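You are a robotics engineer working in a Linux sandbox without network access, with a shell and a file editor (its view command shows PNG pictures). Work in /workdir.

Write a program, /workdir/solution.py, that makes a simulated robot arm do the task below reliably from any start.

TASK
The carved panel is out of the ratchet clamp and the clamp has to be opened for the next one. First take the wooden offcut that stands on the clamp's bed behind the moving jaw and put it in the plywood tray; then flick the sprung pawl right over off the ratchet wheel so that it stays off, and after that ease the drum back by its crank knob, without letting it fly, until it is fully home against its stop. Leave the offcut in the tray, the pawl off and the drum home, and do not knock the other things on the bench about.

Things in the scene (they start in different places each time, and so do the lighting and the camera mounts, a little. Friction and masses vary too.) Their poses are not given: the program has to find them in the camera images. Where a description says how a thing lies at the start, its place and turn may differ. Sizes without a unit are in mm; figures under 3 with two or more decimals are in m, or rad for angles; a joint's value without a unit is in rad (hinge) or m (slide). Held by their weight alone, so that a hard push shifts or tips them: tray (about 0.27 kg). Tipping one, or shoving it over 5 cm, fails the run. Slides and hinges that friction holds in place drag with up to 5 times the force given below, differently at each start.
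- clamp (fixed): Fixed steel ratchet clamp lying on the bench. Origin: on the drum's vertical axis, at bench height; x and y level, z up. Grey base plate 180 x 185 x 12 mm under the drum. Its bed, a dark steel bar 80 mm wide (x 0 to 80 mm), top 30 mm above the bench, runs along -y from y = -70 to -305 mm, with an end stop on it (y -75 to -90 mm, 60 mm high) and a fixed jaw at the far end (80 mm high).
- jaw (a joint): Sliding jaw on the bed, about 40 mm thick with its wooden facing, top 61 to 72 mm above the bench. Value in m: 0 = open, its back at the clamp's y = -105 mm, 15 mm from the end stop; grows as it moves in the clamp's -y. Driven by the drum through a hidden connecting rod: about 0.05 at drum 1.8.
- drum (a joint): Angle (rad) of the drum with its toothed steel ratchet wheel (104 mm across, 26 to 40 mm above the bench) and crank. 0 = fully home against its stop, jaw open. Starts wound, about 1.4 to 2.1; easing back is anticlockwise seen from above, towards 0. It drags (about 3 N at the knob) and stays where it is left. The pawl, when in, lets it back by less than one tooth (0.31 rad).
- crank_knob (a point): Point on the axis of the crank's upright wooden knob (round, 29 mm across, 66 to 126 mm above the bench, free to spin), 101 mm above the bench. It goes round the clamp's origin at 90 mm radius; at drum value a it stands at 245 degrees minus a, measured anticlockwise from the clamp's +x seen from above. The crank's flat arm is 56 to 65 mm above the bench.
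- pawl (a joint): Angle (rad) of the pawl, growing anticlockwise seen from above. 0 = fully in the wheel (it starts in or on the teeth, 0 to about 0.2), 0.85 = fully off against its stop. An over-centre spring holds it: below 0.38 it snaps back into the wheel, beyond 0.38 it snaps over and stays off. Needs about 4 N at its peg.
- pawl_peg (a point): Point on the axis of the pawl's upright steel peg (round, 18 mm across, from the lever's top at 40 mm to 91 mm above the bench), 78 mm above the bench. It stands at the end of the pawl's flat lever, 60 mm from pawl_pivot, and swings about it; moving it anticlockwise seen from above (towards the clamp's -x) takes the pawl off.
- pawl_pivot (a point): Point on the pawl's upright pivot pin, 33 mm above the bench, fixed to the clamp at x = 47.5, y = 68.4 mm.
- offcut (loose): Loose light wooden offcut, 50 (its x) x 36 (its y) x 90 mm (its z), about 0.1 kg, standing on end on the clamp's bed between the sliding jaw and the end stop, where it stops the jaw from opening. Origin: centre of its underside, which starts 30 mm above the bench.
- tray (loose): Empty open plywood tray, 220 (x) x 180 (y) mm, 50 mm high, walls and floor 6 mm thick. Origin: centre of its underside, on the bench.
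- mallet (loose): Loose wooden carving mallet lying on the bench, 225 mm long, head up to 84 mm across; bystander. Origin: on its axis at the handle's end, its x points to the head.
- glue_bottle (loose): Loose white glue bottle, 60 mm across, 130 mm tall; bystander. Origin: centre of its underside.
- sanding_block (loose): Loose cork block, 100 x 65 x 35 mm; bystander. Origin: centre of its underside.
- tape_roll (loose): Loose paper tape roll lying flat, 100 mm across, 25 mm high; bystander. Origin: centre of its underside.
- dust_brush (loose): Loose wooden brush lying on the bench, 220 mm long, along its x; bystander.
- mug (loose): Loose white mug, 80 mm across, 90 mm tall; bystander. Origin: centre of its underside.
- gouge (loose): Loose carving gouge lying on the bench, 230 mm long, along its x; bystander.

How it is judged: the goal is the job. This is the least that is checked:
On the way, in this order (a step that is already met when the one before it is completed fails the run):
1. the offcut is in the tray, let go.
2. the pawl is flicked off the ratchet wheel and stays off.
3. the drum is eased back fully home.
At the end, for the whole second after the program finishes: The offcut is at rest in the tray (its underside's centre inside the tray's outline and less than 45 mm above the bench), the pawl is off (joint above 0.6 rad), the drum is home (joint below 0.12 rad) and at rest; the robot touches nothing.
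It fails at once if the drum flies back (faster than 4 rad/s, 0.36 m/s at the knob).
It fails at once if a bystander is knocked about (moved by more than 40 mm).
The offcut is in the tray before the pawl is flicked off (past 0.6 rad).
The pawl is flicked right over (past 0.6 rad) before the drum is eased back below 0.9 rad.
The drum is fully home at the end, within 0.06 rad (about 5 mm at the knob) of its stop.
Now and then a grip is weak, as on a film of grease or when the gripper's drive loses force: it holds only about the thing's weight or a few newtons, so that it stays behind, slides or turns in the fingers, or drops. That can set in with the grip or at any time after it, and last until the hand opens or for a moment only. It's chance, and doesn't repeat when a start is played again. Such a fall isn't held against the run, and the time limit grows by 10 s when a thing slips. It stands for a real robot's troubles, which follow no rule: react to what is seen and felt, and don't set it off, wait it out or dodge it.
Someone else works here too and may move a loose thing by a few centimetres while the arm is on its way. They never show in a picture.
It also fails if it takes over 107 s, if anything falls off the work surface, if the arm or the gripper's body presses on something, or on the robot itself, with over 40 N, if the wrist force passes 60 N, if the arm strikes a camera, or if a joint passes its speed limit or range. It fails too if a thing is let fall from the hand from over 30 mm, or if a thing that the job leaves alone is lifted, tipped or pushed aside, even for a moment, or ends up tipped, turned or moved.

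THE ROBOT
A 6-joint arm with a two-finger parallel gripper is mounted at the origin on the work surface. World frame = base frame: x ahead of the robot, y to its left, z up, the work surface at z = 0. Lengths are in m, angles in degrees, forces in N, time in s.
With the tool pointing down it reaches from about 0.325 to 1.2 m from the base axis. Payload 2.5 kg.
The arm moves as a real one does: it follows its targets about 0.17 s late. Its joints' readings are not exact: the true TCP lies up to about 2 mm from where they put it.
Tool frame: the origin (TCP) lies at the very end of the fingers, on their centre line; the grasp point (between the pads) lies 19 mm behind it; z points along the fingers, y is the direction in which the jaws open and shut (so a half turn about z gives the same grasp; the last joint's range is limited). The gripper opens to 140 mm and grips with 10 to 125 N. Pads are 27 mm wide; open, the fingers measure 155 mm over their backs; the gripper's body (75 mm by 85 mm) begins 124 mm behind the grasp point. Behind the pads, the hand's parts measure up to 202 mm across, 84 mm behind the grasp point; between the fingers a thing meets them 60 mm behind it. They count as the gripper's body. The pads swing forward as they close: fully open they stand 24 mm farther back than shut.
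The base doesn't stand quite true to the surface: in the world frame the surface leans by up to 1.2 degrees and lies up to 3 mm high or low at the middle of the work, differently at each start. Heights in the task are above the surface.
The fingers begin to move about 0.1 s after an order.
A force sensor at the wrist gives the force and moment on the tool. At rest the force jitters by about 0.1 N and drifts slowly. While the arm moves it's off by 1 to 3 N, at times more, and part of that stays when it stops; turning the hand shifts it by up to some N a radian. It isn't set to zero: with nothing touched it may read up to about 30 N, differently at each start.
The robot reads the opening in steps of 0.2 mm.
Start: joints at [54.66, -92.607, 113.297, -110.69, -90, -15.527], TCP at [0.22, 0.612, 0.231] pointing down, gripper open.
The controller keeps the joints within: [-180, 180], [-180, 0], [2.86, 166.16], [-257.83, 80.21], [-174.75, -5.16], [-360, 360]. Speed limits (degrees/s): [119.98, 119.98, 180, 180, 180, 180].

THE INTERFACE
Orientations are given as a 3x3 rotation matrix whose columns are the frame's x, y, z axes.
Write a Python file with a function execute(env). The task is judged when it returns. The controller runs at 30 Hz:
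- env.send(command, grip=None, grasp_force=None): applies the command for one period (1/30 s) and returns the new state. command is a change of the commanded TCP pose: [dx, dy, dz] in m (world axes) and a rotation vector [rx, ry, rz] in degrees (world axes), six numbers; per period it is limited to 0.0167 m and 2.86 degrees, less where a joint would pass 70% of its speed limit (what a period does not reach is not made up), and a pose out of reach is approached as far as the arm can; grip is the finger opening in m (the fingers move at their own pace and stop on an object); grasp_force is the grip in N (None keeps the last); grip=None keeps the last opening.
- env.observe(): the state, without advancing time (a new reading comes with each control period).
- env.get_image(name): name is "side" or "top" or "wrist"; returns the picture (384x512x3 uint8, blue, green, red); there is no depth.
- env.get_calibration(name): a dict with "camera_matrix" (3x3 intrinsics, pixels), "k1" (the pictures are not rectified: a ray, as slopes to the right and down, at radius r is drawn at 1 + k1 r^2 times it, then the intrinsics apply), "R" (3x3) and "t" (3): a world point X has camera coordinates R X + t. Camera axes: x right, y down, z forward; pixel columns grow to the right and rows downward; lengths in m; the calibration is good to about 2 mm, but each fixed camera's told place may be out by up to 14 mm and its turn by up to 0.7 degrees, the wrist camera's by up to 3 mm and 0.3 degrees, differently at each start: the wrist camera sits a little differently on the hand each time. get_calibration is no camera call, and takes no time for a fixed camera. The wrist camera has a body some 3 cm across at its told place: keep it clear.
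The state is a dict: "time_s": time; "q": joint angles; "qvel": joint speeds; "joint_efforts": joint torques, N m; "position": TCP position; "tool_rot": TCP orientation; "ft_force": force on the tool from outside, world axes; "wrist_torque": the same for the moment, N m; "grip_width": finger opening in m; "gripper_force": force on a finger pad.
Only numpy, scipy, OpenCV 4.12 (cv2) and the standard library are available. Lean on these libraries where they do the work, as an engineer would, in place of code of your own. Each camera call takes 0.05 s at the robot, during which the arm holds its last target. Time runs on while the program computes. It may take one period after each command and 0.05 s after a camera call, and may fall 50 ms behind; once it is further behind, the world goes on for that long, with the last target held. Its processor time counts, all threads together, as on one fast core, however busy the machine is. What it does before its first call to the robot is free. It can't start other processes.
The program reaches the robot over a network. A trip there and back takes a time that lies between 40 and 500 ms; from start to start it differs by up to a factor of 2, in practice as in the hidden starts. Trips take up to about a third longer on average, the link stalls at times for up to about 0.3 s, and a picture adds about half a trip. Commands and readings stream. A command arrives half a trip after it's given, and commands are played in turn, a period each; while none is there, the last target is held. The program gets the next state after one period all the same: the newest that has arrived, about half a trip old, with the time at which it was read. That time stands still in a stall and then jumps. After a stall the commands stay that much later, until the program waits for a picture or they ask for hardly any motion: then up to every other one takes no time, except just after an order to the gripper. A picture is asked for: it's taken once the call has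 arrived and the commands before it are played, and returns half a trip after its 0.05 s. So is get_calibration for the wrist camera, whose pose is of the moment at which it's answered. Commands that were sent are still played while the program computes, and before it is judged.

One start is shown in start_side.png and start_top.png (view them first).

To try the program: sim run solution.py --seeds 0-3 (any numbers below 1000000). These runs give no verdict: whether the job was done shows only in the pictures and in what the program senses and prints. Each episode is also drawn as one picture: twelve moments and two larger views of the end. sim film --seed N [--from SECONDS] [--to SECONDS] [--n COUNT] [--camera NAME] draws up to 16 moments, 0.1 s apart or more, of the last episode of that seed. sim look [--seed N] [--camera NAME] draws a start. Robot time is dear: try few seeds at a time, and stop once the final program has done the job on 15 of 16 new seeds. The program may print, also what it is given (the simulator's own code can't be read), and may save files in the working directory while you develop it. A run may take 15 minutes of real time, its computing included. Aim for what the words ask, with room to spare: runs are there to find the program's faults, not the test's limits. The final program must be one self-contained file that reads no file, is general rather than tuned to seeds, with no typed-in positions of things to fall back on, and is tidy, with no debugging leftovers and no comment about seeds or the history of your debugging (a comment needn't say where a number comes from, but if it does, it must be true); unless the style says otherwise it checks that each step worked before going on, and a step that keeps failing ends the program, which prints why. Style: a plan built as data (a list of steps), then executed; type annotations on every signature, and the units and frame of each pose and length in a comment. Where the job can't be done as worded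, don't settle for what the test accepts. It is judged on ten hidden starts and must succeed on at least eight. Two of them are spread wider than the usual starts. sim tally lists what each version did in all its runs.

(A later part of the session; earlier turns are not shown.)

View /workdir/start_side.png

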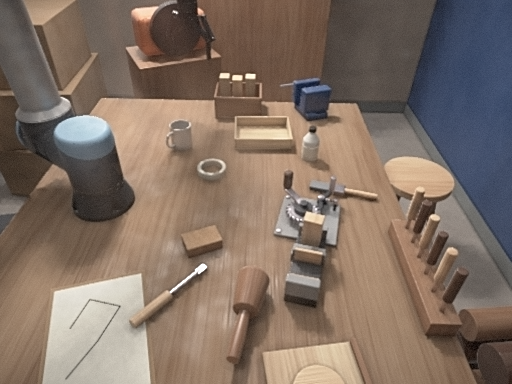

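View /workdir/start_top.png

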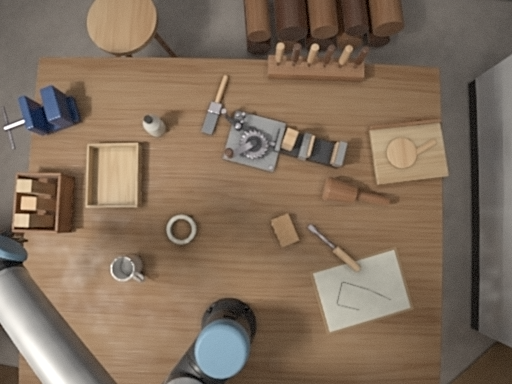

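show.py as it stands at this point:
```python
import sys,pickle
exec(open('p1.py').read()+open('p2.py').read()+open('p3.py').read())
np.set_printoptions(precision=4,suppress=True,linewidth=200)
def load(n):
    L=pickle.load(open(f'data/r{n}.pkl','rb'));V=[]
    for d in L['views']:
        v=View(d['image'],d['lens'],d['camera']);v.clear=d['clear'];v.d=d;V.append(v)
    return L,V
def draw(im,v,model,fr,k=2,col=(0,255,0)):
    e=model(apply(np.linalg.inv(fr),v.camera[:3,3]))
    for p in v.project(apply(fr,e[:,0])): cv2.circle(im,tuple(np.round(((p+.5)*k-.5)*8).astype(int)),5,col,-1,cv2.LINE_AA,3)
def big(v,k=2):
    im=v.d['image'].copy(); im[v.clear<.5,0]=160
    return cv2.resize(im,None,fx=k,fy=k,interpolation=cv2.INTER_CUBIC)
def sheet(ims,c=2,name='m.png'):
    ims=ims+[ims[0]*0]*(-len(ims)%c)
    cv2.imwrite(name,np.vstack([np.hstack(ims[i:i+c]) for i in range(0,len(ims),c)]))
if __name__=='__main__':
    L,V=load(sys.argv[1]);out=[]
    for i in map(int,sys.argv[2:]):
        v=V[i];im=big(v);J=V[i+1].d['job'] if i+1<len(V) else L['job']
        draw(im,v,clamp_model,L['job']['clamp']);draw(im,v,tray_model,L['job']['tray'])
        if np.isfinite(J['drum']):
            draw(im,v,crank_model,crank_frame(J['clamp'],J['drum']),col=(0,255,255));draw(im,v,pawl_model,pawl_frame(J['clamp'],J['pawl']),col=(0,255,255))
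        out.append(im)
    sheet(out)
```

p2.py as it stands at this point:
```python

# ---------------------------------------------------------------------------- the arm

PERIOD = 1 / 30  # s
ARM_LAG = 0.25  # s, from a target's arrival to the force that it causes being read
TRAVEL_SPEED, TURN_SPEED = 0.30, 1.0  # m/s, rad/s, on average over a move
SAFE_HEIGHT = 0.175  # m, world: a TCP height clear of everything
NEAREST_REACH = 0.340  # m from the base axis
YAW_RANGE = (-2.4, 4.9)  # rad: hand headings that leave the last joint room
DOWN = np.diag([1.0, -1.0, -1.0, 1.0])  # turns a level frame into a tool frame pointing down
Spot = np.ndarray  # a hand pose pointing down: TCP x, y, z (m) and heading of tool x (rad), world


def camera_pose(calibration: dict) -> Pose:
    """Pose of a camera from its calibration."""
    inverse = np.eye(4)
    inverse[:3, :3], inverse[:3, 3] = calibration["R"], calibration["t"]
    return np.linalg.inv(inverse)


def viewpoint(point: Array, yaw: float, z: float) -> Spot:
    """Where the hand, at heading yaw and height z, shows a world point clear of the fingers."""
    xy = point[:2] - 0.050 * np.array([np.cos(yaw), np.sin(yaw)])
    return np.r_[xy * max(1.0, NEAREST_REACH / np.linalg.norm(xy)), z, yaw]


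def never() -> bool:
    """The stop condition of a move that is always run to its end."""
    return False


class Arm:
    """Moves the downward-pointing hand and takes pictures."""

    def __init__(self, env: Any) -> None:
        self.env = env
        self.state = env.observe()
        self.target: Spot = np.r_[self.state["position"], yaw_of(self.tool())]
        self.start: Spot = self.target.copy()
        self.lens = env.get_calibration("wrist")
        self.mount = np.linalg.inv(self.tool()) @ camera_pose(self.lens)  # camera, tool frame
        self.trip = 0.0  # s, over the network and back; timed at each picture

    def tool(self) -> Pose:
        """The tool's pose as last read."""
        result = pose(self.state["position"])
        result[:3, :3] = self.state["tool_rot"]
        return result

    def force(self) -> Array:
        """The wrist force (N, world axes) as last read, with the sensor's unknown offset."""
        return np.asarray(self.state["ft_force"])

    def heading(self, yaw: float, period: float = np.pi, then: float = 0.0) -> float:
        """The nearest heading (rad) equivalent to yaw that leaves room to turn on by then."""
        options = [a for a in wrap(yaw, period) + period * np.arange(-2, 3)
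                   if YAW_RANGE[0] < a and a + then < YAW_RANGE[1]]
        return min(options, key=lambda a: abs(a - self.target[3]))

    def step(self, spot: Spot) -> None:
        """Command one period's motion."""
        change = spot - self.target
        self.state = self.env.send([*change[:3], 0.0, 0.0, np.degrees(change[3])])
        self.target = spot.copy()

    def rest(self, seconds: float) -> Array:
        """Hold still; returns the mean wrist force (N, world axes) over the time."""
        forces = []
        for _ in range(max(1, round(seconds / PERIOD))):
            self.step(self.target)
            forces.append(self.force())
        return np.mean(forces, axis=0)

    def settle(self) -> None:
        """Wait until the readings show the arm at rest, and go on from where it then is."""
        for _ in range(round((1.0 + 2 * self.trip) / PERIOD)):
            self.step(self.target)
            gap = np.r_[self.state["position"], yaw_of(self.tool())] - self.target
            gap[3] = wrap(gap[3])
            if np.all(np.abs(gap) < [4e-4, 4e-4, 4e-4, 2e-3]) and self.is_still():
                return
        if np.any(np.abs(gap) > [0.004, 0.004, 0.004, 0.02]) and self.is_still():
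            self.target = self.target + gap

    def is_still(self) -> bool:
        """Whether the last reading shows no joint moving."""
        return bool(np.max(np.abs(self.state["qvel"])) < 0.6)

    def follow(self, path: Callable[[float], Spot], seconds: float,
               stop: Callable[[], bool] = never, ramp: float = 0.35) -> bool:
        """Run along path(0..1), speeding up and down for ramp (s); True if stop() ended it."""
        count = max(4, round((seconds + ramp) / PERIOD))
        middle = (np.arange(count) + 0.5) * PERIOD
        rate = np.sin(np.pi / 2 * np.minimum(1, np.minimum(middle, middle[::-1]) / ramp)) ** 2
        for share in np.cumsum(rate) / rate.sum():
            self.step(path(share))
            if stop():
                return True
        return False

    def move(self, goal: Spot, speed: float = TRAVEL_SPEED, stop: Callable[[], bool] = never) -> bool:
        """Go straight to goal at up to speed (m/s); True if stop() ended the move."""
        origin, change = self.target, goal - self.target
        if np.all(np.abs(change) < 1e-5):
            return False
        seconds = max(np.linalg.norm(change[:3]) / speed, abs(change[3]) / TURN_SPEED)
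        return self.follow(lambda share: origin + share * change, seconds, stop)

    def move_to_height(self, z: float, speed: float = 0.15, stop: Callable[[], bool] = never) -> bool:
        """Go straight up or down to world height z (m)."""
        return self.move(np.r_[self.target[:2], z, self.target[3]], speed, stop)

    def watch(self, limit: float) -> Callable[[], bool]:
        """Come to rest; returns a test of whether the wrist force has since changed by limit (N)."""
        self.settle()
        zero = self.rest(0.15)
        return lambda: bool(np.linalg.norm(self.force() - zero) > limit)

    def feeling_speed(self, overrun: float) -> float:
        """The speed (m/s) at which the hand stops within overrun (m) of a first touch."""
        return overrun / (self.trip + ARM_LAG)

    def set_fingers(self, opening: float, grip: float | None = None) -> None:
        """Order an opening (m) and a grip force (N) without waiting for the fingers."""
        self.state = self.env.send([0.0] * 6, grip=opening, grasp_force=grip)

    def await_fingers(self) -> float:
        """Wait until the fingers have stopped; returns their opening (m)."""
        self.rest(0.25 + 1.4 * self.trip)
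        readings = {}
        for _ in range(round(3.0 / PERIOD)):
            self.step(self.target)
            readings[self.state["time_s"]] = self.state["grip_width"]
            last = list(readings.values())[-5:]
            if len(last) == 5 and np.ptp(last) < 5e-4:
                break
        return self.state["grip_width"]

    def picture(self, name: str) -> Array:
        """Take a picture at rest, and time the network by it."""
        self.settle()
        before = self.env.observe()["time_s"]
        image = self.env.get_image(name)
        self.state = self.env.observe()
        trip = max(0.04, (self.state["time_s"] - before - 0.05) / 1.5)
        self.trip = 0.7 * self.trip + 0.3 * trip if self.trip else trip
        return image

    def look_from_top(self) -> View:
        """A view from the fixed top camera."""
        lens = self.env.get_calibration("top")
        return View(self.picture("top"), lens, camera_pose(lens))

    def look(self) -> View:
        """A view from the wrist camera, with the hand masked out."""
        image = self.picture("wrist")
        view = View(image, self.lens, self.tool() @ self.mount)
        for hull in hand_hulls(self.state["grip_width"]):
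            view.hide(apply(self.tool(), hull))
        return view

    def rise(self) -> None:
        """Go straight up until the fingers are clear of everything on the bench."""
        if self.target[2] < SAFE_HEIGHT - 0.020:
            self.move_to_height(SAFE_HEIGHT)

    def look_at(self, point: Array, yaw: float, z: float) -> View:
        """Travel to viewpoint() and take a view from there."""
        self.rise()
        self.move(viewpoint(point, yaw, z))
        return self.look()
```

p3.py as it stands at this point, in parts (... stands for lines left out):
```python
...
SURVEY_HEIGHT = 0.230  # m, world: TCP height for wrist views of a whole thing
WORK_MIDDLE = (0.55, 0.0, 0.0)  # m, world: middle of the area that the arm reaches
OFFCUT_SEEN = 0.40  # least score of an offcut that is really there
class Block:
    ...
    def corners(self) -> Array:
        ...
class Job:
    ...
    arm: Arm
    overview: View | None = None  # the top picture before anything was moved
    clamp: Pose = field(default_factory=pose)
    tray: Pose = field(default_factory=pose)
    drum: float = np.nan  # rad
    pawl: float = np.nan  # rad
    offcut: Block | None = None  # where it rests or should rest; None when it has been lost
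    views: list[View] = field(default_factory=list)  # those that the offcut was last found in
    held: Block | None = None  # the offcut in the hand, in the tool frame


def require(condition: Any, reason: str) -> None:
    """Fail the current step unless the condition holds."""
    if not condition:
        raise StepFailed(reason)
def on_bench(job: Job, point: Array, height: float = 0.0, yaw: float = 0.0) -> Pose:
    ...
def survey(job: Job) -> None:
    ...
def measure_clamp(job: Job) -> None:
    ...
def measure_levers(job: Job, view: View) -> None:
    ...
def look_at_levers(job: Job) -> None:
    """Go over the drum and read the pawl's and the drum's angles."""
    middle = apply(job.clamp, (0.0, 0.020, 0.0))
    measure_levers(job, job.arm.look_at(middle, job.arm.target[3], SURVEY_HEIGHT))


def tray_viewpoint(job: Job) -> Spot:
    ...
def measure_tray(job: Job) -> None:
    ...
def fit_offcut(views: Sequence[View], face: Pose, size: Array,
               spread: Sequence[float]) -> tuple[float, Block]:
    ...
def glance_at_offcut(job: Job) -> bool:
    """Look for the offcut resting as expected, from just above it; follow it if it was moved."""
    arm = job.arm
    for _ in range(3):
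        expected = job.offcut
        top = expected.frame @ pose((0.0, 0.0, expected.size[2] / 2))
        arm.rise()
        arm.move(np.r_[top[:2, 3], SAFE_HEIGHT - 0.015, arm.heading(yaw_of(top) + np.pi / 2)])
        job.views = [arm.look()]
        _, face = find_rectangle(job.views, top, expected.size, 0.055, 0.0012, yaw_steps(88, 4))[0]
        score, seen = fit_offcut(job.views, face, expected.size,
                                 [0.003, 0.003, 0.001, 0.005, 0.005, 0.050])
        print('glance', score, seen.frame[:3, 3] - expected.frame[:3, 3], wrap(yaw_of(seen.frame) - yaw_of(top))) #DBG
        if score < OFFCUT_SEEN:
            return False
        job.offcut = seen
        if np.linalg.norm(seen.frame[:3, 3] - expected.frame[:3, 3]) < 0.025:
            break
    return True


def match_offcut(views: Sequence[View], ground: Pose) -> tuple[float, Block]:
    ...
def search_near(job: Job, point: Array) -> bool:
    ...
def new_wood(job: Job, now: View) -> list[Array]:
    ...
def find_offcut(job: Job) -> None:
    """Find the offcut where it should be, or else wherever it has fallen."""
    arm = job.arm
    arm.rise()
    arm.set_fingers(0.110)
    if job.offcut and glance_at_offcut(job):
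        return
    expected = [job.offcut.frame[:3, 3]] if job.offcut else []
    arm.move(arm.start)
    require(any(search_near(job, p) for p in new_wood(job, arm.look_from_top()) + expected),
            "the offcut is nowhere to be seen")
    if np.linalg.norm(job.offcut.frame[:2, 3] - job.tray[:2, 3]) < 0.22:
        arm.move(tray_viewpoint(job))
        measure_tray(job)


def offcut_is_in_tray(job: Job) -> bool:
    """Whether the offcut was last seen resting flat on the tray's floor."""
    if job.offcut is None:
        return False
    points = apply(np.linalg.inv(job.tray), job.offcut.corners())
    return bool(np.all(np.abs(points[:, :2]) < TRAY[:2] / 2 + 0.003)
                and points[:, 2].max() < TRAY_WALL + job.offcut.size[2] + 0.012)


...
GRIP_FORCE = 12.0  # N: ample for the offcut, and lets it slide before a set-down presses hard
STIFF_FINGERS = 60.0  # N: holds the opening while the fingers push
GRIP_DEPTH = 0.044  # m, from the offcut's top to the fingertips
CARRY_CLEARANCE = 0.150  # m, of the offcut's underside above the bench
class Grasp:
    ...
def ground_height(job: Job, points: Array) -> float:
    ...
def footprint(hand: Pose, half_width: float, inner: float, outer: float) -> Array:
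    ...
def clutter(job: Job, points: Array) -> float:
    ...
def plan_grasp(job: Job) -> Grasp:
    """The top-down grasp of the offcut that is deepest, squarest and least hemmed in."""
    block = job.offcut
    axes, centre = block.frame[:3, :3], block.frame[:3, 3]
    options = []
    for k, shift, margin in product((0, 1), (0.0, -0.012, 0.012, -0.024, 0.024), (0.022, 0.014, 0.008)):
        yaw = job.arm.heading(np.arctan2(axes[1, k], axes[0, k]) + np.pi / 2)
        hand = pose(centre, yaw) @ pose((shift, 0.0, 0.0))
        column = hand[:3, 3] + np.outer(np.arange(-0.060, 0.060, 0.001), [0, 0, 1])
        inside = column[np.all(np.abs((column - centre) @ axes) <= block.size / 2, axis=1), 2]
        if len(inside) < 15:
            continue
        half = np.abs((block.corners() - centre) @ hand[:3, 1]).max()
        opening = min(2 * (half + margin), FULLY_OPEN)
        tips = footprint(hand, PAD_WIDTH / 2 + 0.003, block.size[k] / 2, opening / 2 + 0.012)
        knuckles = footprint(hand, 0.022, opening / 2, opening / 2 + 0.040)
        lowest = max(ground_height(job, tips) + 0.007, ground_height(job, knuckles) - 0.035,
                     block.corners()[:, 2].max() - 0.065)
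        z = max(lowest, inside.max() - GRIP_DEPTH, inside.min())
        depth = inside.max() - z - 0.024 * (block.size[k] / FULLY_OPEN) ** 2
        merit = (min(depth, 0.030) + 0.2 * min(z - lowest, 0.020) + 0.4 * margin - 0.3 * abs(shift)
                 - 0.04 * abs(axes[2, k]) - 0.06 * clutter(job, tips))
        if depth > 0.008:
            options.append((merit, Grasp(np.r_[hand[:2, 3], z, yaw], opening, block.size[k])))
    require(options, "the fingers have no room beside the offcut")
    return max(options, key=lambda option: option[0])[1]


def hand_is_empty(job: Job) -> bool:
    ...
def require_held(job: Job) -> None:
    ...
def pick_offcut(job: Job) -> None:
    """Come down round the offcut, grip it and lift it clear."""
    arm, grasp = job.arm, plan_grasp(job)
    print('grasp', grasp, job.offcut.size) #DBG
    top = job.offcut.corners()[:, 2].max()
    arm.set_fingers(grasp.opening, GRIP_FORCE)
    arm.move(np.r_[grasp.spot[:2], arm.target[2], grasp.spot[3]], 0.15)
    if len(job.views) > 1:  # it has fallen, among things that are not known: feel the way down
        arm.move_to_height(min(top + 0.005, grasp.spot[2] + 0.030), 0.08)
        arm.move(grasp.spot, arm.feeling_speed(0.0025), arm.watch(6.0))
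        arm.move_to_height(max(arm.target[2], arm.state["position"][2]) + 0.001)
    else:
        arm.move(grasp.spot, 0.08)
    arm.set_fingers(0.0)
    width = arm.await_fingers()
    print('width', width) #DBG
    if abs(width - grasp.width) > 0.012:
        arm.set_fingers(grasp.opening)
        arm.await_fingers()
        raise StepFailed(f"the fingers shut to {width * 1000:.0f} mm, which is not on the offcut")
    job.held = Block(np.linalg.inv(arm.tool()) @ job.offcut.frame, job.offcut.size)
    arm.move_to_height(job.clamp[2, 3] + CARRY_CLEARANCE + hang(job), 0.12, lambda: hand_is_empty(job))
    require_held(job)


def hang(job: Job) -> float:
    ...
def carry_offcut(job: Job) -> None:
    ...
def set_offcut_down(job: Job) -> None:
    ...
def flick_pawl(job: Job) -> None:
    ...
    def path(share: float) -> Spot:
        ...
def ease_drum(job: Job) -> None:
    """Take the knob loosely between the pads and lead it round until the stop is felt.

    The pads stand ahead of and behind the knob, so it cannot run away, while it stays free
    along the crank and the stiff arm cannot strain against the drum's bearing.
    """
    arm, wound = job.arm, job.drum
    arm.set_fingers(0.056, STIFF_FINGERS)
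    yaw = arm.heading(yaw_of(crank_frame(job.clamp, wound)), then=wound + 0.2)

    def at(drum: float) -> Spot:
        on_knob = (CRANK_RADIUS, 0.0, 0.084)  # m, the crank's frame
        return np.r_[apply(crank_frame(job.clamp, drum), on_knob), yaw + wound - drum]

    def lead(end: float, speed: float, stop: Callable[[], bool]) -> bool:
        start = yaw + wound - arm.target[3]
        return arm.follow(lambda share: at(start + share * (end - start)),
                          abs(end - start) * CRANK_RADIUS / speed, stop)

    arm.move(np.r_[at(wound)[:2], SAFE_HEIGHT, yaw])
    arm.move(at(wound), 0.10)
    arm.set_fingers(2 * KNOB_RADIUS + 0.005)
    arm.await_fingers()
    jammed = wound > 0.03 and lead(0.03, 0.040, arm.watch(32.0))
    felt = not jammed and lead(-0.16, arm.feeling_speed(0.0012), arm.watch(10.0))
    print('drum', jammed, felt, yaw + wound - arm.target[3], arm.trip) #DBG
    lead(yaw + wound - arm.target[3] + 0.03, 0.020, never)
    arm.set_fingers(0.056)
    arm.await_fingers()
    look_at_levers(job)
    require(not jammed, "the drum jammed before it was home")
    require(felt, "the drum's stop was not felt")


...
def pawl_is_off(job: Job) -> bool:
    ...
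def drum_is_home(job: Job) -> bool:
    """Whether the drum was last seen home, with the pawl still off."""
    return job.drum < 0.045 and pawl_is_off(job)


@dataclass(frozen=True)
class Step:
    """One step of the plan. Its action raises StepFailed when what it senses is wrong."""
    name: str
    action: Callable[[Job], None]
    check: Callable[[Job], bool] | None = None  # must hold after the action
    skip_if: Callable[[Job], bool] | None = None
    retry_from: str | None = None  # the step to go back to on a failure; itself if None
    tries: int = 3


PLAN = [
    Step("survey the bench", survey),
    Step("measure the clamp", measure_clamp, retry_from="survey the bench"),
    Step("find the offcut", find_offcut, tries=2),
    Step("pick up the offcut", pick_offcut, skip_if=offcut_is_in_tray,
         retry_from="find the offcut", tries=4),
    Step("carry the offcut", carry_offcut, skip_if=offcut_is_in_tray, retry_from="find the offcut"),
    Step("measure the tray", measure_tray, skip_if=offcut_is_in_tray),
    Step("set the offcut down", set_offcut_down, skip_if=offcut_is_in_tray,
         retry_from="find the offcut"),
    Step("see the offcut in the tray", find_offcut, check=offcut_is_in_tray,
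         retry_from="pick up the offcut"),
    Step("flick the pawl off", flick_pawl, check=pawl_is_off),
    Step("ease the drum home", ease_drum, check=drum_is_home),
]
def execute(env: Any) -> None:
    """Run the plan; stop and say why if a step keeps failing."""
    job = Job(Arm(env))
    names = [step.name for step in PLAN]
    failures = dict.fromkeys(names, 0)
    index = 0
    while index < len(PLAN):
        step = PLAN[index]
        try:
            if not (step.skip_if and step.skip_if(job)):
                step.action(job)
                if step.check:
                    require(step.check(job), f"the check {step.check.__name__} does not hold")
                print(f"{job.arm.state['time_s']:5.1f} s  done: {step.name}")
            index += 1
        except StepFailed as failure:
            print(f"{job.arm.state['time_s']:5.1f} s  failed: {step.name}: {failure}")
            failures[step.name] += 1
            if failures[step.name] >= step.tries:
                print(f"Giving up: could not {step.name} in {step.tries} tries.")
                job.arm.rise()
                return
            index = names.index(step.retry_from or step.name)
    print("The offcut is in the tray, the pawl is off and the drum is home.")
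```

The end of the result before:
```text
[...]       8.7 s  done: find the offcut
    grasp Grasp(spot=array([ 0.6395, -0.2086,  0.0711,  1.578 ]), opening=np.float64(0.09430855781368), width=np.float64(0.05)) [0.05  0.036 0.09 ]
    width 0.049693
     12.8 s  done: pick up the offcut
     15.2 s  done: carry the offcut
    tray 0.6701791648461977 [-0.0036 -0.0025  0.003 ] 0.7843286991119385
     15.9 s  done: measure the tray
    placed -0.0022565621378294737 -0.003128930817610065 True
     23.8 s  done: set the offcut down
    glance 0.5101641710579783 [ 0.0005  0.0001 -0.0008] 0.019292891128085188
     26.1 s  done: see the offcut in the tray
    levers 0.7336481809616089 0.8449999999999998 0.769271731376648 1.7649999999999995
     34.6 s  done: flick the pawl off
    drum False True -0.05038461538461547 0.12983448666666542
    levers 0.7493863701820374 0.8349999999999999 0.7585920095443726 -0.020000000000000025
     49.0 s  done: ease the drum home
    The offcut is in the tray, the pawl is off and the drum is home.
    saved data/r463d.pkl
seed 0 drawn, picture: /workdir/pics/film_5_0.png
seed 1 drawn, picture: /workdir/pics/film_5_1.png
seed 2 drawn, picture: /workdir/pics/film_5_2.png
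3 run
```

```bash
cd /workdir; python3 -c "
from show import *
L,V=load('463d');S=np.array(L['states']);print(L['job']['tray'][:3,3])
for r in S[(S[:,0]>15.7)&(S[:,0]<17.2)][::4]:print(r)
for n in ('4dfd','463d'):
  L,V=load(n);S=np.array(L['states']);C=L['job']['clamp']
  print()
  for r in S[(S[:,0]>36.5)&(S[:,0]<47)][::6]:
    p=apply(np.linalg.inv(C),r[1:4]);q=apply(np.linalg.inv(C),r[9:12]);a=np.arctan2(p[1],p[0]);f=C[:3,:3].T@(r[4:7]-S[np.searchsorted(S[:,0],36.4),4:7])
    print('%.2f a %.3f tgt %.3f Fr %.1f Ft %.1f Fz %.1f w %.4f gf %.1f'%(r[0],wrap(CRANK_HOME-a),wrap(CRANK_HOME-np.arctan2(q[1],q[0])),f[0]*np.cos(a)+f[1]*np.sin(a),-f[0]*np.sin(a)+f[1]*np.cos(a),f[2],r[7],r[8]))
"
```

View /workdir/pics/film_5_2.png

```text
[0.3952 0.3056 0.003 ]
[ 15.9667   0.3936   0.2583   0.2299  -0.2175  -2.7769 -11.9776   0.0497  13.2435   0.3936   0.2583   0.23     1.4661]
[ 16.1      0.3936   0.2583   0.2299  -0.3085  -2.6825 -11.8929   0.0497  13.2436   0.3936   0.2595   0.2281   1.4661]
[ 16.2333   0.3936   0.2587   0.2295   0.0198  -3.2557 -11.3134   0.0497  13.2424   0.3939   0.266    0.2178   1.4663]
[ 16.3667   0.3939   0.2617   0.2249  -0.1341  -3.4367 -10.5241   0.0497  13.2421   0.3942   0.2765   0.2013   1.4666]
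[ 16.5      0.3942   0.2691   0.2131  -0.0028  -3.633  -11.6739   0.0497  13.2437   0.3946   0.2873   0.1843   1.4669]
[ 16.6333   0.3945   0.279    0.1973  -0.8336  -2.3187 -11.9567   0.0497  13.2447   0.395    0.2977   0.1677   1.4672]
[ 16.7667   0.3949   0.2896   0.1806  -1.1353  -3.1905 -11.7782   0.0497  13.2455   0.3952   0.3043   0.1575   1.4674]
[ 16.9      0.395    0.2986   0.166   -0.6648  -2.8502 -10.6938   0.0497  13.2476   0.3952   0.3054   0.1556   1.4674]
[ 17.025    0.395    0.3034   0.1585   0.3509  -2.2999 -12.4875   0.0497  13.2473   0.3952   0.3054   0.1539   1.4674]
[ 17.1667   0.3951   0.305    0.1557  -0.8148  -2.7214 -11.5945   0.0497  13.244    0.3952   0.3054   0.1445   1.4674]

36.52 a 1.743 tgt 1.680 Fr -0.8 Ft -0.4 Fz -0.2 w 0.0339 gf 0.0
36.72 a 1.698 tgt 1.591 Fr -0.4 Ft -10.4 Fz -5.9 w 0.0341 gf 5.3
36.92 a 1.616 tgt 1.503 Fr -0.3 Ft -11.0 Fz -4.3 w 0.0341 gf 5.3
37.12 a 1.528 tgt 1.414 Fr -0.1 Ft -9.7 Fz -2.7 w 0.0341 gf 5.4
37.32 a 1.440 tgt 1.326 Fr -0.3 Ft -9.8 Fz -1.3 w 0.0341 gf 5.4
37.52 a 1.351 tgt 1.237 Fr -0.4 Ft -9.1 Fz -0.2 w 0.0341 gf 5.4
37.72 a 1.263 tgt 1.148 Fr -0.1 Ft -9.3 Fz 2.1 w 0.0341 gf 5.4
37.92 a 1.174 tgt 1.060 Fr 0.2 Ft -9.0 Fz 4.0 w 0.0341 gf 5.4
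38.12 a 1.085 tgt 0.971 Fr 0.6 Ft -9.0 Fz 5.5 w 0.0341 gf 5.4
38.32 a 0.996 tgt 0.883 Fr 0.2 Ft -9.5 Fz 7.3 w 0.0341 gf 5.4
38.52 a 0.907 tgt 0.794 Fr 0.7 Ft -8.7 Fz 8.6 w 0.0341 gf 5.4
38.72 a 0.818 tgt 0.705 Fr 0.5 Ft -8.7 Fz 9.3 w 0.0341 gf 5.4
38.92 a 0.729 tgt 0.617 Fr 0.7 Ft -8.5 Fz 11.4 w 0.0341 gf 5.4
39.12 a 0.640 tgt 0.528 Fr 0.9 Ft -8.8 Fz 11.1 w 0.0341 gf 5.4
39.32 a 0.551 tgt 0.440 Fr 1.2 Ft -8.5 Fz 11.8 w 0.0341 gf 5.4
39.52 a 0.462 tgt 0.351 Fr 1.7 Ft -8.7 Fz 12.4 w 0.0341 gf 5.4
39.72 a 0.373 tgt 0.263 Fr 0.7 Ft -7.1 Fz 11.4 w 0.0341 gf 5.3
39.92 a 0.284 tgt 0.174 Fr 1.0 Ft -7.8 Fz 11.9 w 0.0341 gf 5.4
40.12 a 0.196 tgt 0.086 Fr 1.9 Ft -7.9 Fz 11.6 w 0.0341 gf 5.3
40.32 a 0.108 tgt 0.033 Fr 1.5 Ft -8.3 Fz 12.5 w 0.0341 gf 5.3
40.52 a 0.048 tgt 0.030 Fr 1.8 Ft -7.3 Fz 12.6 w 0.0341 gf 5.2
40.72 a 0.036 tgt 0.030 Fr 2.0 Ft -7.6 Fz 12.3 w 0.0341 gf 5.2
40.92 a 0.035 tgt 0.030 Fr 1.7 Ft -7.8 Fz 12.2 w 0.0341 gf 5.1
41.12 a 0.034 tgt 0.030 Fr 1.7 Ft -7.9 Fz 12.2 w 0.0341 gf 5.1
41.32 a 0.035 tgt 0.030 Fr 1.8 Ft -7.8 Fz 12.1 w 0.0341 gf 5.1
41.52 a 0.034 tgt 0.030 Fr 1.7 Ft -7.8 Fz 12.1 w 0.0341 gf 5.1
41.72 a 0.034 tgt 0.030 Fr 1.7 Ft -7.7 Fz 12.0 w 0.0341 gf 5.1
41.92 a 0.034 tgt 0.029 Fr 1.8 Ft -7.8 Fz 12.1 w 0.0341 gf 5.1
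42.12 a 0.034 tgt 0.024 Fr 1.8 Ft -7.8 Fz 12.0 w 0.0341 gf 5.2
42.32 a 0.030 tgt 0.017 Fr 2.0 Ft -7.6 Fz 12.1 w 0.0341 gf 5.2
42.52 a 0.023 tgt 0.009 Fr 2.1 Ft -7.7 Fz 12.3 w 0.0341 gf 5.2
42.72 a 0.015 tgt 0.002 Fr 2.0 Ft -7.6 Fz 12.3 w 0.0341 gf 5.2
42.92 a 0.008 tgt -0.006 Fr 2.1 Ft -7.7 Fz 12.2 w 0.0341 gf 5.2
43.12 a 0.000 tgt -0.013 Fr 2.2 Ft -7.9 Fz 12.5 w 0.0341 gf 5.2
43.32 a -0.007 tgt -0.020 Fr 2.3 Ft -7.7 Fz 12.6 w 0.0341 gf 5.2
43.52 a -0.014 tgt -0.028 Fr 2.2 Ft -7.8 Fz 12.4 w 0.0341 gf 5.2
43.72 a -0.022 tgt -0.035 Fr 2.3 Ft -7.9 Fz 12.0 w 0.0341 gf 5.2
43.92 a -0.029 tgt -0.043 Fr 2.2 Ft -7.7 Fz 12.1 w 0.0341 gf 5.2
44.12 a -0.036 tgt -0.050 Fr 2.3 Ft -10.8 Fz 15.4 w 0.0341 gf 6.8
44.32 a -0.039 tgt -0.056 Fr 2.5 Ft -17.5 Fz 21.6 w 0.0341 gf 10.1
44.52 a -0.042 tgt -0.044 Fr 2.6 Ft -22.2 Fz 26.2 w 0.0341 gf 12.5
44.72 a -0.036 tgt -0.027 Fr 2.0 Ft -12.0 Fz 16.2 w 0.0341 gf 7.4
44.92 a -0.028 tgt -0.026 Fr 1.9 Ft 1.4 Fz 1.2 w 0.0341 gf 0.5
45.12 a -0.027 tgt -0.026 Fr 2.2 Ft 2.7 Fz 0.0 w 0.0559 gf 0.0
45.32 a -0.026 tgt -0.026 Fr 2.2 Ft 2.7 Fz -0.2 w 0.0561 gf 0.0
45.52 a -0.026 tgt -0.026 Fr 2.3 Ft 2.7 Fz -0.0 w 0.0561 gf 0.0
45.72 a -0.024 tgt -0.024 Fr 1.9 Ft 2.4 Fz -0.9 w 0.0561 gf 0.0
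45.92 a -0.023 tgt -0.020 Fr 2.3 Ft 2.2 Fz -0.5 w 0.0561 gf 0.0
46.12 a -0.023 tgt -0.017 Fr 3.1 Ft 2.8 Fz 0.3 w 0.0561 gf 0.0
46.32 a -0.022 tgt -0.016 Fr 2.5 Ft 2.9 Fz -0.0 w 0.0561 gf 0.0
46.52 a -0.018 tgt -0.005 Fr 2.1 Ft 2.6 Fz 0.0 w 0.0561 gf 0.0
46.72 a -0.006 tgt 0.176 Fr 4.1 Ft 1.5 Fz -0.7 w 0.0561 gf 0.0
46.92 a 0.083 tgt 2.892 Fr 0.4 Ft 2.3 Fz 0.7 w 0.0561 gf 0.0

36.52 a 1.780 tgt 1.776 Fr 0.2 Ft -0.4 Fz 0.6 w 0.0561 gf 0.0
36.73 a 1.777 tgt 1.772 Fr 0.7 Ft -0.2 Fz 0.5 w 0.0561 gf 0.0
36.92 a 1.773 tgt 1.768 Fr 0.3 Ft -0.1 Fz 0.3 w 0.0561 gf 0.0
37.12 a 1.769 tgt 1.765 Fr -0.8 Ft -0.8 Fz 0.4 w 0.0561 gf 0.0
37.33 a 1.766 tgt 1.765 Fr 0.1 Ft -0.6 Fz 0.1 w 0.0561 gf 0.0
37.52 a 1.765 tgt 1.765 Fr 0.3 Ft -0.4 Fz 0.2 w 0.0378 gf 0.0
37.72 a 1.765 tgt 1.765 Fr 0.2 Ft -0.2 Fz 0.4 w 0.0339 gf 0.0
37.92 a 1.765 tgt 1.765 Fr 0.1 Ft -0.1 Fz 0.4 w 0.0339 gf 0.0
38.12 a 1.765 tgt 1.764 Fr 0.2 Ft -0.2 Fz 0.4 w 0.0339 gf 0.0
38.33 a 1.763 tgt 1.723 Fr 0.4 Ft -0.4 Fz 0.5 w 0.0339 gf 0.0
38.52 a 1.732 tgt 1.636 Fr 0.3 Ft -4.9 Fz 0.4 w 0.0341 gf 2.3
38.73 a 1.658 tgt 1.547 Fr 1.1 Ft -7.3 Fz 1.2 w 0.0341 gf 3.7
38.92 a 1.570 tgt 1.459 Fr 0.2 Ft -6.9 Fz 2.3 w 0.0341 gf 3.7
39.12 a 1.481 tgt 1.370 Fr -0.0 Ft -8.3 Fz 2.9 w 0.0341 gf 3.7
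39.33 a 1.392 tgt 1.281 Fr 0.4 Ft -7.6 Fz 4.3 w 0.0341 gf 3.8
39.52 a 1.304 tgt 1.193 Fr 0.4 Ft -8.3 Fz 5.1 w 0.0341 gf 3.8
39.73 a 1.215 tgt 1.104 Fr 0.2 Ft -8.1 Fz 6.0 w 0.0341 gf 3.8
39.92 a 1.130 tgt 1.016 Fr 1.1 Ft -8.1 Fz 6.9 w 0.0341 gf 3.8
40.12 a 1.037 tgt 0.927 Fr 0.4 Ft -7.8 Fz 6.7 w 0.0341 gf 3.7
40.33 a 0.948 tgt 0.838 Fr 0.3 Ft -8.3 Fz 7.1 w 0.0341 gf 3.8
40.52 a 0.860 tgt 0.750 Fr 0.7 Ft -8.3 Fz 7.7 w 0.0341 gf 3.7
40.73 a 0.784 tgt 0.661 Fr 0.2 Ft -8.4 Fz 7.2 w 0.0341 gf 3.8
40.92 a 0.701 tgt 0.573 Fr -0.8 Ft -8.3 Fz 7.2 w 0.0341 gf 3.7
41.12 a 0.609 tgt 0.484 Fr -0.1 Ft -8.4 Fz 7.2 w 0.0341 gf 3.7
41.33 a 0.521 tgt 0.395 Fr -0.1 Ft -8.4 Fz 7.7 w 0.0341 gf 3.7
41.52 a 0.435 tgt 0.307 Fr 0.7 Ft -7.8 Fz 7.4 w 0.0341 gf 3.7
41.73 a 0.343 tgt 0.218 Fr 0.4 Ft -8.9 Fz 7.7 w 0.0341 gf 3.7
41.92 a 0.255 tgt 0.130 Fr -0.4 Ft -8.4 Fz 6.8 w 0.0341 gf 3.7
42.12 a 0.166 tgt 0.050 Fr 0.1 Ft -8.8 Fz 6.9 w 0.0341 gf 3.7
42.33 a 0.082 tgt 0.030 Fr 0.3 Ft -7.7 Fz 7.1 w 0.0341 gf 3.7
42.52 a 0.041 tgt 0.030 Fr -0.0 Ft -7.8 Fz 6.6 w 0.0341 gf 3.6
42.72 a 0.035 tgt 0.030 Fr 0.1 Ft -8.0 Fz 6.5 w 0.0341 gf 3.5
42.92 a 0.034 tgt 0.030 Fr 0.1 Ft -8.0 Fz 6.5 w 0.0341 gf 3.5
43.12 a 0.034 tgt 0.028 Fr 0.0 Ft -8.0 Fz 6.6 w 0.0341 gf 3.5
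43.33 a 0.032 tgt 0.021 Fr 0.1 Ft -8.1 Fz 6.5 w 0.0341 gf 3.6
43.52 a 0.026 tgt 0.014 Fr -0.1 Ft -7.9 Fz 6.7 w 0.0341 gf 3.6
43.73 a 0.020 tgt 0.007 Fr -0.0 Ft -8.1 Fz 6.6 w 0.0341 gf 3.6
43.92 a 0.013 tgt -0.000 Fr -0.1 Ft -7.8 Fz 6.2 w 0.0341 gf 3.6
44.12 a 0.006 tgt -0.007 Fr 0.2 Ft -7.8 Fz 6.4 w 0.0341 gf 3.6
44.33 a -0.002 tgt -0.014 Fr -0.0 Ft -8.1 Fz 6.2 w 0.0341 gf 3.6
44.52 a -0.009 tgt -0.021 Fr 0.3 Ft -8.0 Fz 6.3 w 0.0341 gf 3.6
44.73 a -0.016 tgt -0.028 Fr -0.0 Ft -8.1 Fz 6.3 w 0.0341 gf 3.6
44.92 a -0.023 tgt -0.035 Fr 0.3 Ft -8.2 Fz 6.4 w 0.0341 gf 3.6
45.12 a -0.029 tgt -0.042 Fr -0.1 Ft -9.5 Fz 7.5 w 0.0341 gf 4.3
45.33 a -0.033 tgt -0.049 Fr -0.2 Ft -16.2 Fz 13.2 w 0.0341 gf 7.5
45.52 a -0.036 tgt -0.045 Fr 0.1 Ft -21.9 Fz 18.8 w 0.0341 gf 10.6
45.73 a -0.034 tgt -0.023 Fr 0.5 Ft -18.0 Fz 15.2 w 0.0341 gf 8.7
45.92 a -0.025 tgt -0.020 Fr 0.3 Ft -2.2 Fz 0.4 w 0.0341 gf 0.5
46.12 a -0.021 tgt -0.020 Fr 0.2 Ft -0.9 Fz 0.3 w 0.0522 gf 0.0
46.33 a -0.021 tgt -0.020 Fr 0.2 Ft -0.8 Fz 0.1 w 0.0561 gf 0.0
46.52 a -0.021 tgt -0.020 Fr 0.2 Ft -0.9 Fz 0.1 w 0.0561 gf 0.0
46.73 a -0.020 tgt -0.020 Fr 0.2 Ft -0.9 Fz -0.1 w 0.0561 gf 0.0
46.92 a -0.018 tgt -0.019 Fr 0.5 Ft -0.3 Fz -1.1 w 0.0561 gf 0.0
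```

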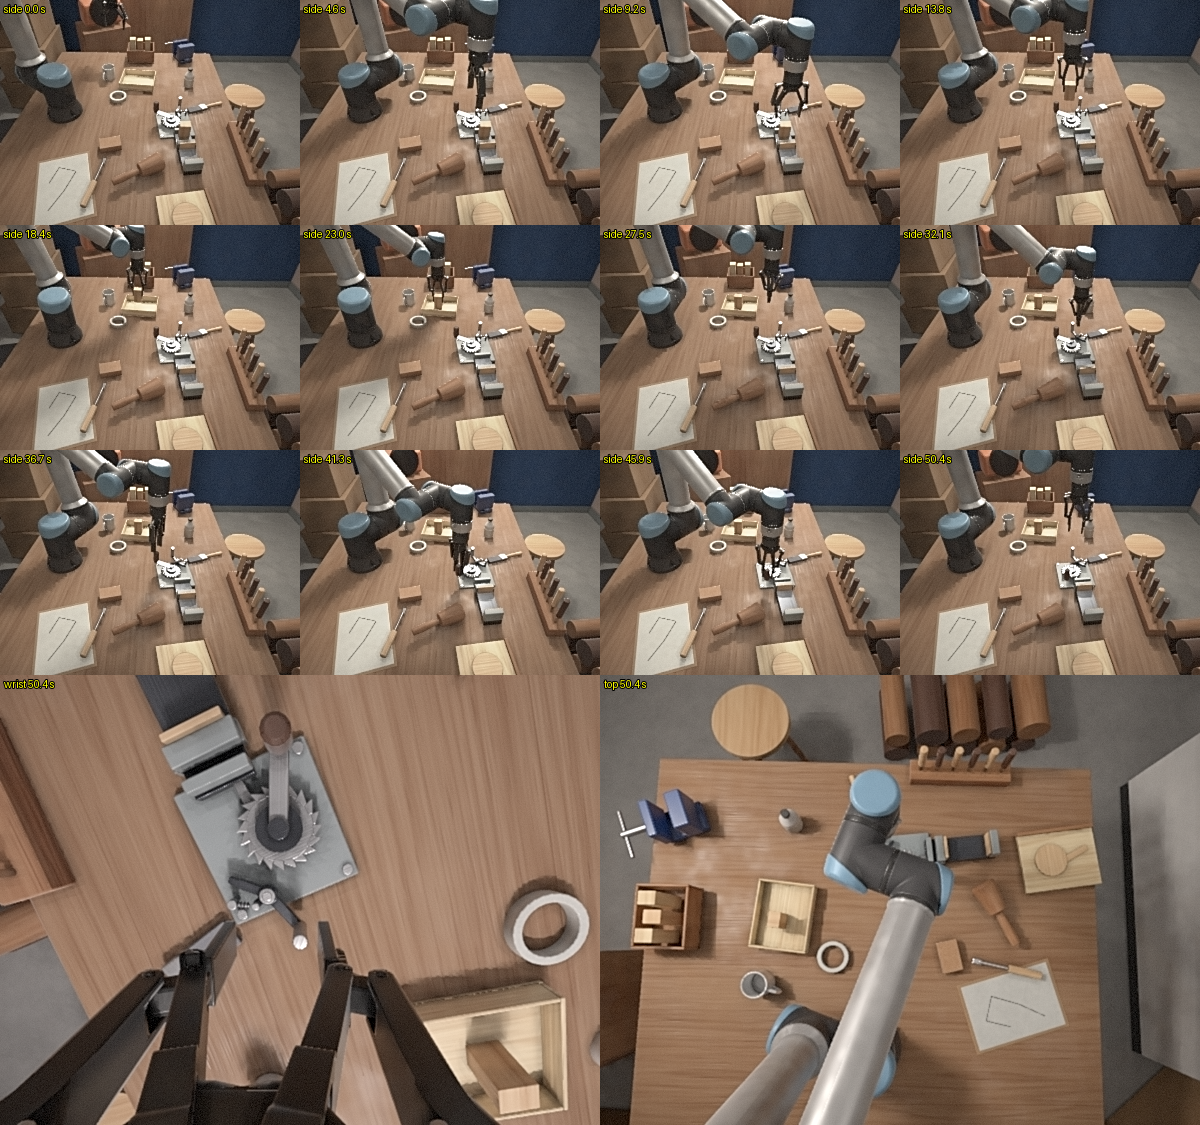

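```bash
cd /workdir; python3 - <<'E'
def rep(s,a,b):
    assert s.count(a)==1,a
    return s.replace(a,b)
s=open('p2.py').read()
s=rep(s,'''    def watch(self, limit: float) -> Callable[[], bool]:
        """Come to rest; returns a test of whether the wrist force has since changed by limit (N)."""
        self.settle()
        zero = self.rest(0.15)
        return lambda: bool(np.linalg.norm(self.force() - zero) > limit)
''','''    def watch(self, limit: float, axes: slice = slice(3)) -> Callable[[], bool]:
        """Come to rest; returns a test of whether the wrist force has since changed by limit (N).

        Only the force along the given world axes counts.
        """
        self.settle()
        zero = self.rest(0.15)
        return lambda: bool(np.linalg.norm((self.force() - zero)[axes]) > limit)
''')
open('p2.py','w').write(s)
s=open('p3.py').read()
s=rep(s,"arm.watch(32.0))","arm.watch(26.0, level))")
s=rep(s,"arm.feeling_speed(0.0012), arm.watch(10.0))","arm.feeling_speed(0.001), arm.watch(5.0, level))")
s=rep(s,"    jammed = wound","    level = slice(2)  # the pad's friction up and down the knob says nothing about the stop\n    jammed = wound")
s=rep(s,'''    middle = apply(job.clamp, (0.0, 0.020, 0.0))
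''','''    job.arm.rise()
    job.arm.set_fingers(FULLY_OPEN)
    middle = apply(job.clamp, (0.0, 0.020, 0.0))
''')
s=rep(s,'''        arm.move(np.r_[top[:2, 3], SAFE_HEIGHT - 0.015, arm.heading(yaw_of(top) + np.pi / 2)])
''','''        arm.move(np.r_[top[:2, 3], SAFE_HEIGHT, arm.heading(yaw_of(top) + np.pi / 2)])
        arm.move_to_height(job.clamp[2, 3] + KNOB_TOP + 0.006)
''')
s=rep(s,'''    if job.offcut and glance_at_offcut(job):
        return
    expected = [job.offcut.frame[:3, 3]] if job.offcut else []
    arm.move(arm.start)
    require(any(search_near(job, p) for p in new_wood(job, arm.look_from_top()) + expected),
            "the offcut is nowhere to be seen")
    if np.linalg.norm(job.offcut.frame[:2, 3] - job.tray[:2, 3]) < 0.22:
        arm.move(tray_viewpoint(job))
        measure_tray(job)
''','''    if not (job.offcut and glance_at_offcut(job)):
        expected = [job.offcut.frame[:3, 3]] if job.offcut else []
        job.fallen = True
        arm.rise()
        arm.move(arm.start)
        require(any(search_near(job, p) for p in new_wood(job, arm.look_from_top()) + expected),
                "the offcut is nowhere to be seen")
    if np.linalg.norm(job.offcut.frame[:2, 3] - job.tray[:2, 3]) < 0.22:
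        arm.rise()
        arm.move(tray_viewpoint(job))
        measure_tray(job)


def offcut_is_located(job: Job) -> bool:
    """Whether the offcut has been seen since the hand last went for it."""
    return bool(job.offcut and job.views)
''')
s=rep(s,'''    views: list[View] = field(default_factory=list)  # those that the offcut was last found in
''','''    views: list[View] = field(default_factory=list)  # those that show it as it now rests
    fallen: bool = False  # it had to be searched for, and may lie among unknown things
''')
s=rep(s,'''    if len(job.views) > 1:  # it has fallen, among things that are not known: feel the way down
''','''    job.views = []
    if job.fallen:
''')
s=rep(s,'(0.022, 0.014, 0.008)','(0.030, 0.016, 0.008)')
s=rep(s,'0.4 * margin','0.3 * margin')
s=rep(s,'Step("find the offcut", find_offcut, tries=2)','Step("find the offcut", find_offcut, skip_if=offcut_is_located, tries=2)')
s=rep(s,'''check=offcut_is_in_tray,
         retry_from="pick up the offcut")''','''check=offcut_is_in_tray,
         skip_if=offcut_is_seen_in_tray, retry_from="find the offcut")''')
s=s.replace("offcut_is_seen_in_tray","offcut_is_in_tray")
s=rep(s,'''    if job.offcut is None:
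        return False
    points''','''    if not offcut_is_located(job):
        return False
    points''')
open('p3.py','w').write(s)
E
cat > drop.py <<'E'

_send=_Env.send
_DROP=dict(n=None,k=0)
def _dsend(s,c,grip=None,grasp_force=None):
    if _JOB and _JOB[0].held is not None and _DROP['n'] is None:
        import hashlib
        h=int(hashlib.md5(np.asarray(_LOG['views'][0]['camera']).tobytes()).hexdigest()[4:8],16)/65536
        _DROP['n']=int(DROP_LO+h*(DROP_HI-DROP_LO))
    if _DROP['n'] is not None:
        _DROP['k']+=1
        if _DROP['k']==_DROP['n']: grip=0.058; print('FORCED DROP',_DROP['n'],_ARM[0].state['time_s'],apply(np.linalg.inv(_JOB[0].clamp),_ARM[0].target[:3]))
        if _DROP['k']==_DROP['n']+8: grip=0.0
    return _send(s,c,grip=grip,grasp_force=grasp_force)
_Env.send=_dsend
DROP_LO,DROP_HI=25,95
PLAN=PLAN[:-2]
E
cat p1.py p2.py p3.py hooks.py drop.py > dev.py; sim run dev.py --seeds 3-6
```

```text
seed 3: ran (56.38 s, 1.54 s of it while the program computed)
  peaks (forces smoothed over 0.04 s; joint_speed as a share of its limit): {'wrist_N': 17.78, 'joint_speed': 0.4}; upsets: ['tray was moved 25 mm at 37.5 s']
  printed:
      0.3 s  done: survey the bench
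    levers 0.7358186841011047 0.13999999999999993 0.746366024017334 1.7599999999999996
      7.1 s  done: measure the clamp
    glance 0.7037704390263134 [-0.0048  0.0064  0.0014] -0.0870285248405982
      9.1 s  done: find the offcut
    grasp Grasp(spot=array([ 0.5726, -0.1601,  0.074 ,  1.5975]), opening=np.float64(0.11144353177665275), width=np.float64(0.05)) [0.05  0.036 0.09 ]
    width 0.049922
    FORCED DROP 26 12.1417 [ 0.0372 -0.1122  0.1552]
     12.7 s  done: pick up the offcut
     12.8 s  failed: carry the offcut: the offcut slipped out of the hand
    blob 0.6823917031288147 [ 0.4277 -0.2158  0.0388]
    blob 0.5648606419563293 [ 0.4763 -0.226   0.0394]
    blob 0.14719003438949585 [ 0.614  -0.1566  0.0422]
    search [ 0.4277 -0.2158  0.0388] 0.7113309852408167 [0.09  0.05  0.036] [ 0.4426 -0.2247  0.0147] [-0.0261  0.0046  0.9996] 23.8417
     23.3 s  done: find the offcut
    grasp Grasp(spot=array([ 0.4426, -0.2247,  0.0009,  2.6173]), opening=np.float64(0.11017616504140046), width=np.float64(0.05)) [0.09  0.05  0.036]
    width 0.049693
     35.4 s  done: pick up the offcut
     38.1 s  done: carry the offcut
    tray 0.5100690534717351 [-0.0015  0.0191  0.0031] 0.7629456520080566
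     38.8 s  done: measure the tray
    placed -0.0020891000745978036 -0.00309235668789809 True
     46.9 s  done: set the offcut down
    glance 0.5604027605003158 [ 0.0004  0.0011 -0.0009] -0.0005110367661131932
    tray 0.6203425023900999 [ 0.     -0.0002 -0.0001] 0.7634487152099609
     54.9 s  done: see the offcut in the tray
    The offcut is in the tray, the pawl is off and the drum is home.
    saved data/rde0f.pkl
seed 4: ran (62.85 s, 4.71 s of it while the program computed)
  peaks (forces smoothed over 0.04 s; joint_speed as a share of its limit): {'wrist_N': 19.91, 'joint_speed': 0.32}
  printed:
      0.3 s  done: survey the bench
    levers 0.6682309508323669 0.059999999999999956 0.7668059468269348 1.6449999999999996
      7.2 s  done: measure the clamp
    glance 0.63767000986418 [-0.0057  0.0046  0.0004] -0.03177915409596599
      9.2 s  done: find the offcut
    grasp Grasp(spot=array([ 0.6644, -0.1379,  0.071 ,  1.9121]), opening=np.float64(0.11098564314798218), width=np.float64(0.05)) [0.05  0.036 0.09 ]
    width 0.049922
     12.8 s  done: pick up the offcut
    FORCED DROP 77 13.9667 [0.079  0.1308 0.2175]
     14.6 s  failed: carry the offcut: the offcut slipped out of the hand
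    blob 0.8527806401252747 [ 0.753  -0.1184  0.0387]
    blob 0.6169873476028442 [0.5218 0.2069 0.0422]
    search [ 0.753  -0.1184  0.0387] 0.19630435094839432 [0.09  0.05  0.036] [ 0.7517 -0.1457  0.0164] [0.026  0.6543 0.7558] 27.3333
    search [0.5218 0.2069 0.0422] 0.6538151160912254 [0.09  0.036 0.05 ] [0.518  0.2049 0.023 ] [-0.0077  0.0124  0.9999] 32.7833
    tray 0.6509146894984981 [ 0.0055 -0.0007 -0.0032] 0.7394099235534668
     34.5 s  done: find the offcut
    grasp Grasp(spot=array([0.5094, 0.1965, 0.0043, 0.7707]), opening=0.14, width=np.float64(0.09)) [0.09  0.036 0.05 ]
    width 0.089768
     46.5 s  done: pick up the offcut
     47.8 s  done: carry the offcut
    tray 0.5268608319638591 [ 0.     -0.0002  0.    ] 0.6855064630508423
     48.4 s  done: measure the tray
    placed -0.0008511032730741473 -0.001691082802547773 True
     56.3 s  done: set the offcut down
    glance 0.48538125031411145 [ 0.001  -0.     -0.0009] 0.0032998702895614684
    tray 0.6917025438218387 [-0.     -0.0001 -0.0001] 0.7420808672904968
     61.4 s  done: see the offcut in the tray
    The offcut is in the tray, the pawl is off and the drum is home.
    saved data/r41cf.pkl
seed 5: ran (95.47 s, 4.53 s of it while the program computed)
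  peaks (forces smoothed over 0.04 s; joint_speed as a share of its limit): {'wrist_N': 9.65, 'joint_speed': 0.41}
  printed:
      0.4 s  done: survey the bench
    levers 0.6894134283065796 0.029999999999999964 0.7556674480438232 1.8899999999999995
      7.1 s  done: measure the clamp
    glance 0.6583214667271254 [-0.0006  0.007   0.001 ] 0.06419114339698329
      9.3 s  done: find the offcut
    grasp Grasp(spot=array([ 0.5665, -0.0297,  0.0715,  1.5527]), opening=np.float64(0.11022296276100149), width=np.float64(0.05)) [0.05  0.036 0.09 ]
    width 0.050609
     13.0 s  done: pick up the offcut
    FORCED DROP 63 13.6833 [0.0017 0.0143 0.2106]
     14.4 s  failed: carry the offcut: the offcut slipped out of the hand
    blob 0.7034581899642944 [0.5689 0.2396 0.0445]
    blob 0.49755990505218506 [0.4262 0.4242 0.048 ]
    blob 0.4928414821624756 [0.5714 0.4346 0.048 ]
    search [0.5689 0.2396 0.0445] 0.6836514677093443 [0.09  0.036 0.05 ] [0.5602 0.2259 0.0367] [-0.116   0.5573  0.8221] 26.275
    tray 0.6172077464057804 [-0.0068  0.0129  0.0028] 0.7607411742210388
     28.0 s  done: find the offcut
    grasp Grasp(spot=array([0.5602, 0.2259, 0.0549, 1.2556]), opening=np.float64(0.08048917903251218), width=np.float64(0.036)) [0.09  0.036 0.05 ]
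    width 0.011908
     37.9 s  failed: pick up the offcut: the fingers shut to 12 mm, which is not on the offcut
    glance 0.546509374321296 [ 0.0024  0.0095 -0.0012] 0.01638161903096602
    tray 0.6295415945075961 [-0.0009  0.0054 -0.0002] 0.7426067590713501
     45.6 s  done: find the offcut
    grasp Grasp(spot=array([ 0.5626,  0.2355,  0.0549, -1.8608]), opening=np.float64(0.09580679809699698), width=np.float64(0.036)) [0.09  0.036 0.05 ]
    width 0.0
     56.0 s  failed: pick up the offcut: the fingers shut to 0 mm, which is not on the offcut
    glance 0.5466916224483728 [ 0.0002  0.0003 -0.    ] -0.005789179250288434
    tray 0.6509981078523589 [ 0.     -0.0001  0.    ] 0.7512851357460022
     63.8 s  done: find the offcut
    grasp Grasp(spot=array([ 0.5628,  0.2357,  0.0549, -1.8677]), opening=np.float64(0.09587091197999524), width=np.float64(0.036)) [0.09  0.036 0.05 ]
    width 0.0
     74.4 s  failed: pick up the offcut: the fingers shut to 0 mm, which is not on the offcut
    glance 0.5485646546421039 [-0.     -0.      0.0001] 0.0022522485398175363
    tray 0.6490273119625609 [-0.  0. -0.] 0.7518927454948425
     82.2 s  done: find the offcut
    grasp Grasp(spot=array([ 0.5628,  0.2357,  0.0549, -1.8633]), opening=np.float64(0.09569794309015243), width=np.float64(0.036)) [0.09  0.036 0.05 ]
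    width 0.0
     92.8 s  failed: pick up the offcut: the fingers shut to 0 mm, which is not on the offcut
    Giving up: could not pick up the offcut in 4 tries.
    saved data/r2776.pkl
seed 6: ran (29.93 s, 4.15 s of it while the program computed)
  peaks (forces smoothed over 0.04 s; joint_speed as a share of its limit): {'wrist_N': 4.06, 'joint_speed': 0.35}
  printed:
      0.4 s  done: survey the bench
    levers 0.6927863359451294 0.14499999999999993 0.7465552091598511 1.7849999999999995
      7.1 s  done: measure the clamp
    glance 0.7074709952448884 [0.003  0.0071 0.0007] -0.046753453517639265
      9.2 s  done: find the offcut
    grasp Grasp(spot=array([ 0.5548, -0.0645,  0.0763,  1.6256]), opening=np.float64(0.11112267774415231), width=np.float64(0.05)) [0.05  0.036 0.09 ]
    width 0.049693
     12.9 s  done: pick up the offcut
    FORCED DROP 80 14.1333 [-0.0087  0.155   0.2192]
     14.6 s  done: carry the offcut
    tray 0.6415286564160254 [ 0.0052 -0.0035  0.0054] 0.7510842084884644
     15.3 s  done: measure the tray
     15.4 s  failed: set the offcut down: the offcut slipped out of the hand
    blob 0.5566681027412415 [0.5012 0.3072 0.0503]
    blob 0.4458901882171631 [ 0.6409 -0.0641  0.0436]
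    blob 0.32609257102012634 [0.4825 0.2654 0.05  ]
    search [0.5012 0.3072 0.0503] 0.5820223109759508 [0.09  0.05  0.036] [0.4754 0.3005 0.0263] [ 0.0247 -0.01    0.9996] 26.925
    tray 0.6738765114916148 [-0.      0.0001 -0.0001] 0.7571826577186584
     28.5 s  done: find the offcut
    The offcut is in the tray, the pawl is off and the drum is home.
    saved data/ra45c.pkl
seed 3 drawn, picture: /workdir/pics/film_9_3.png
seed 4 drawn, picture: /workdir/pics/film_9_4.png
seed 5 drawn, picture: /workdir/pics/film_9_5.png
seed 6 drawn, picture: /workdir/pics/film_9_6.png
4 run
```

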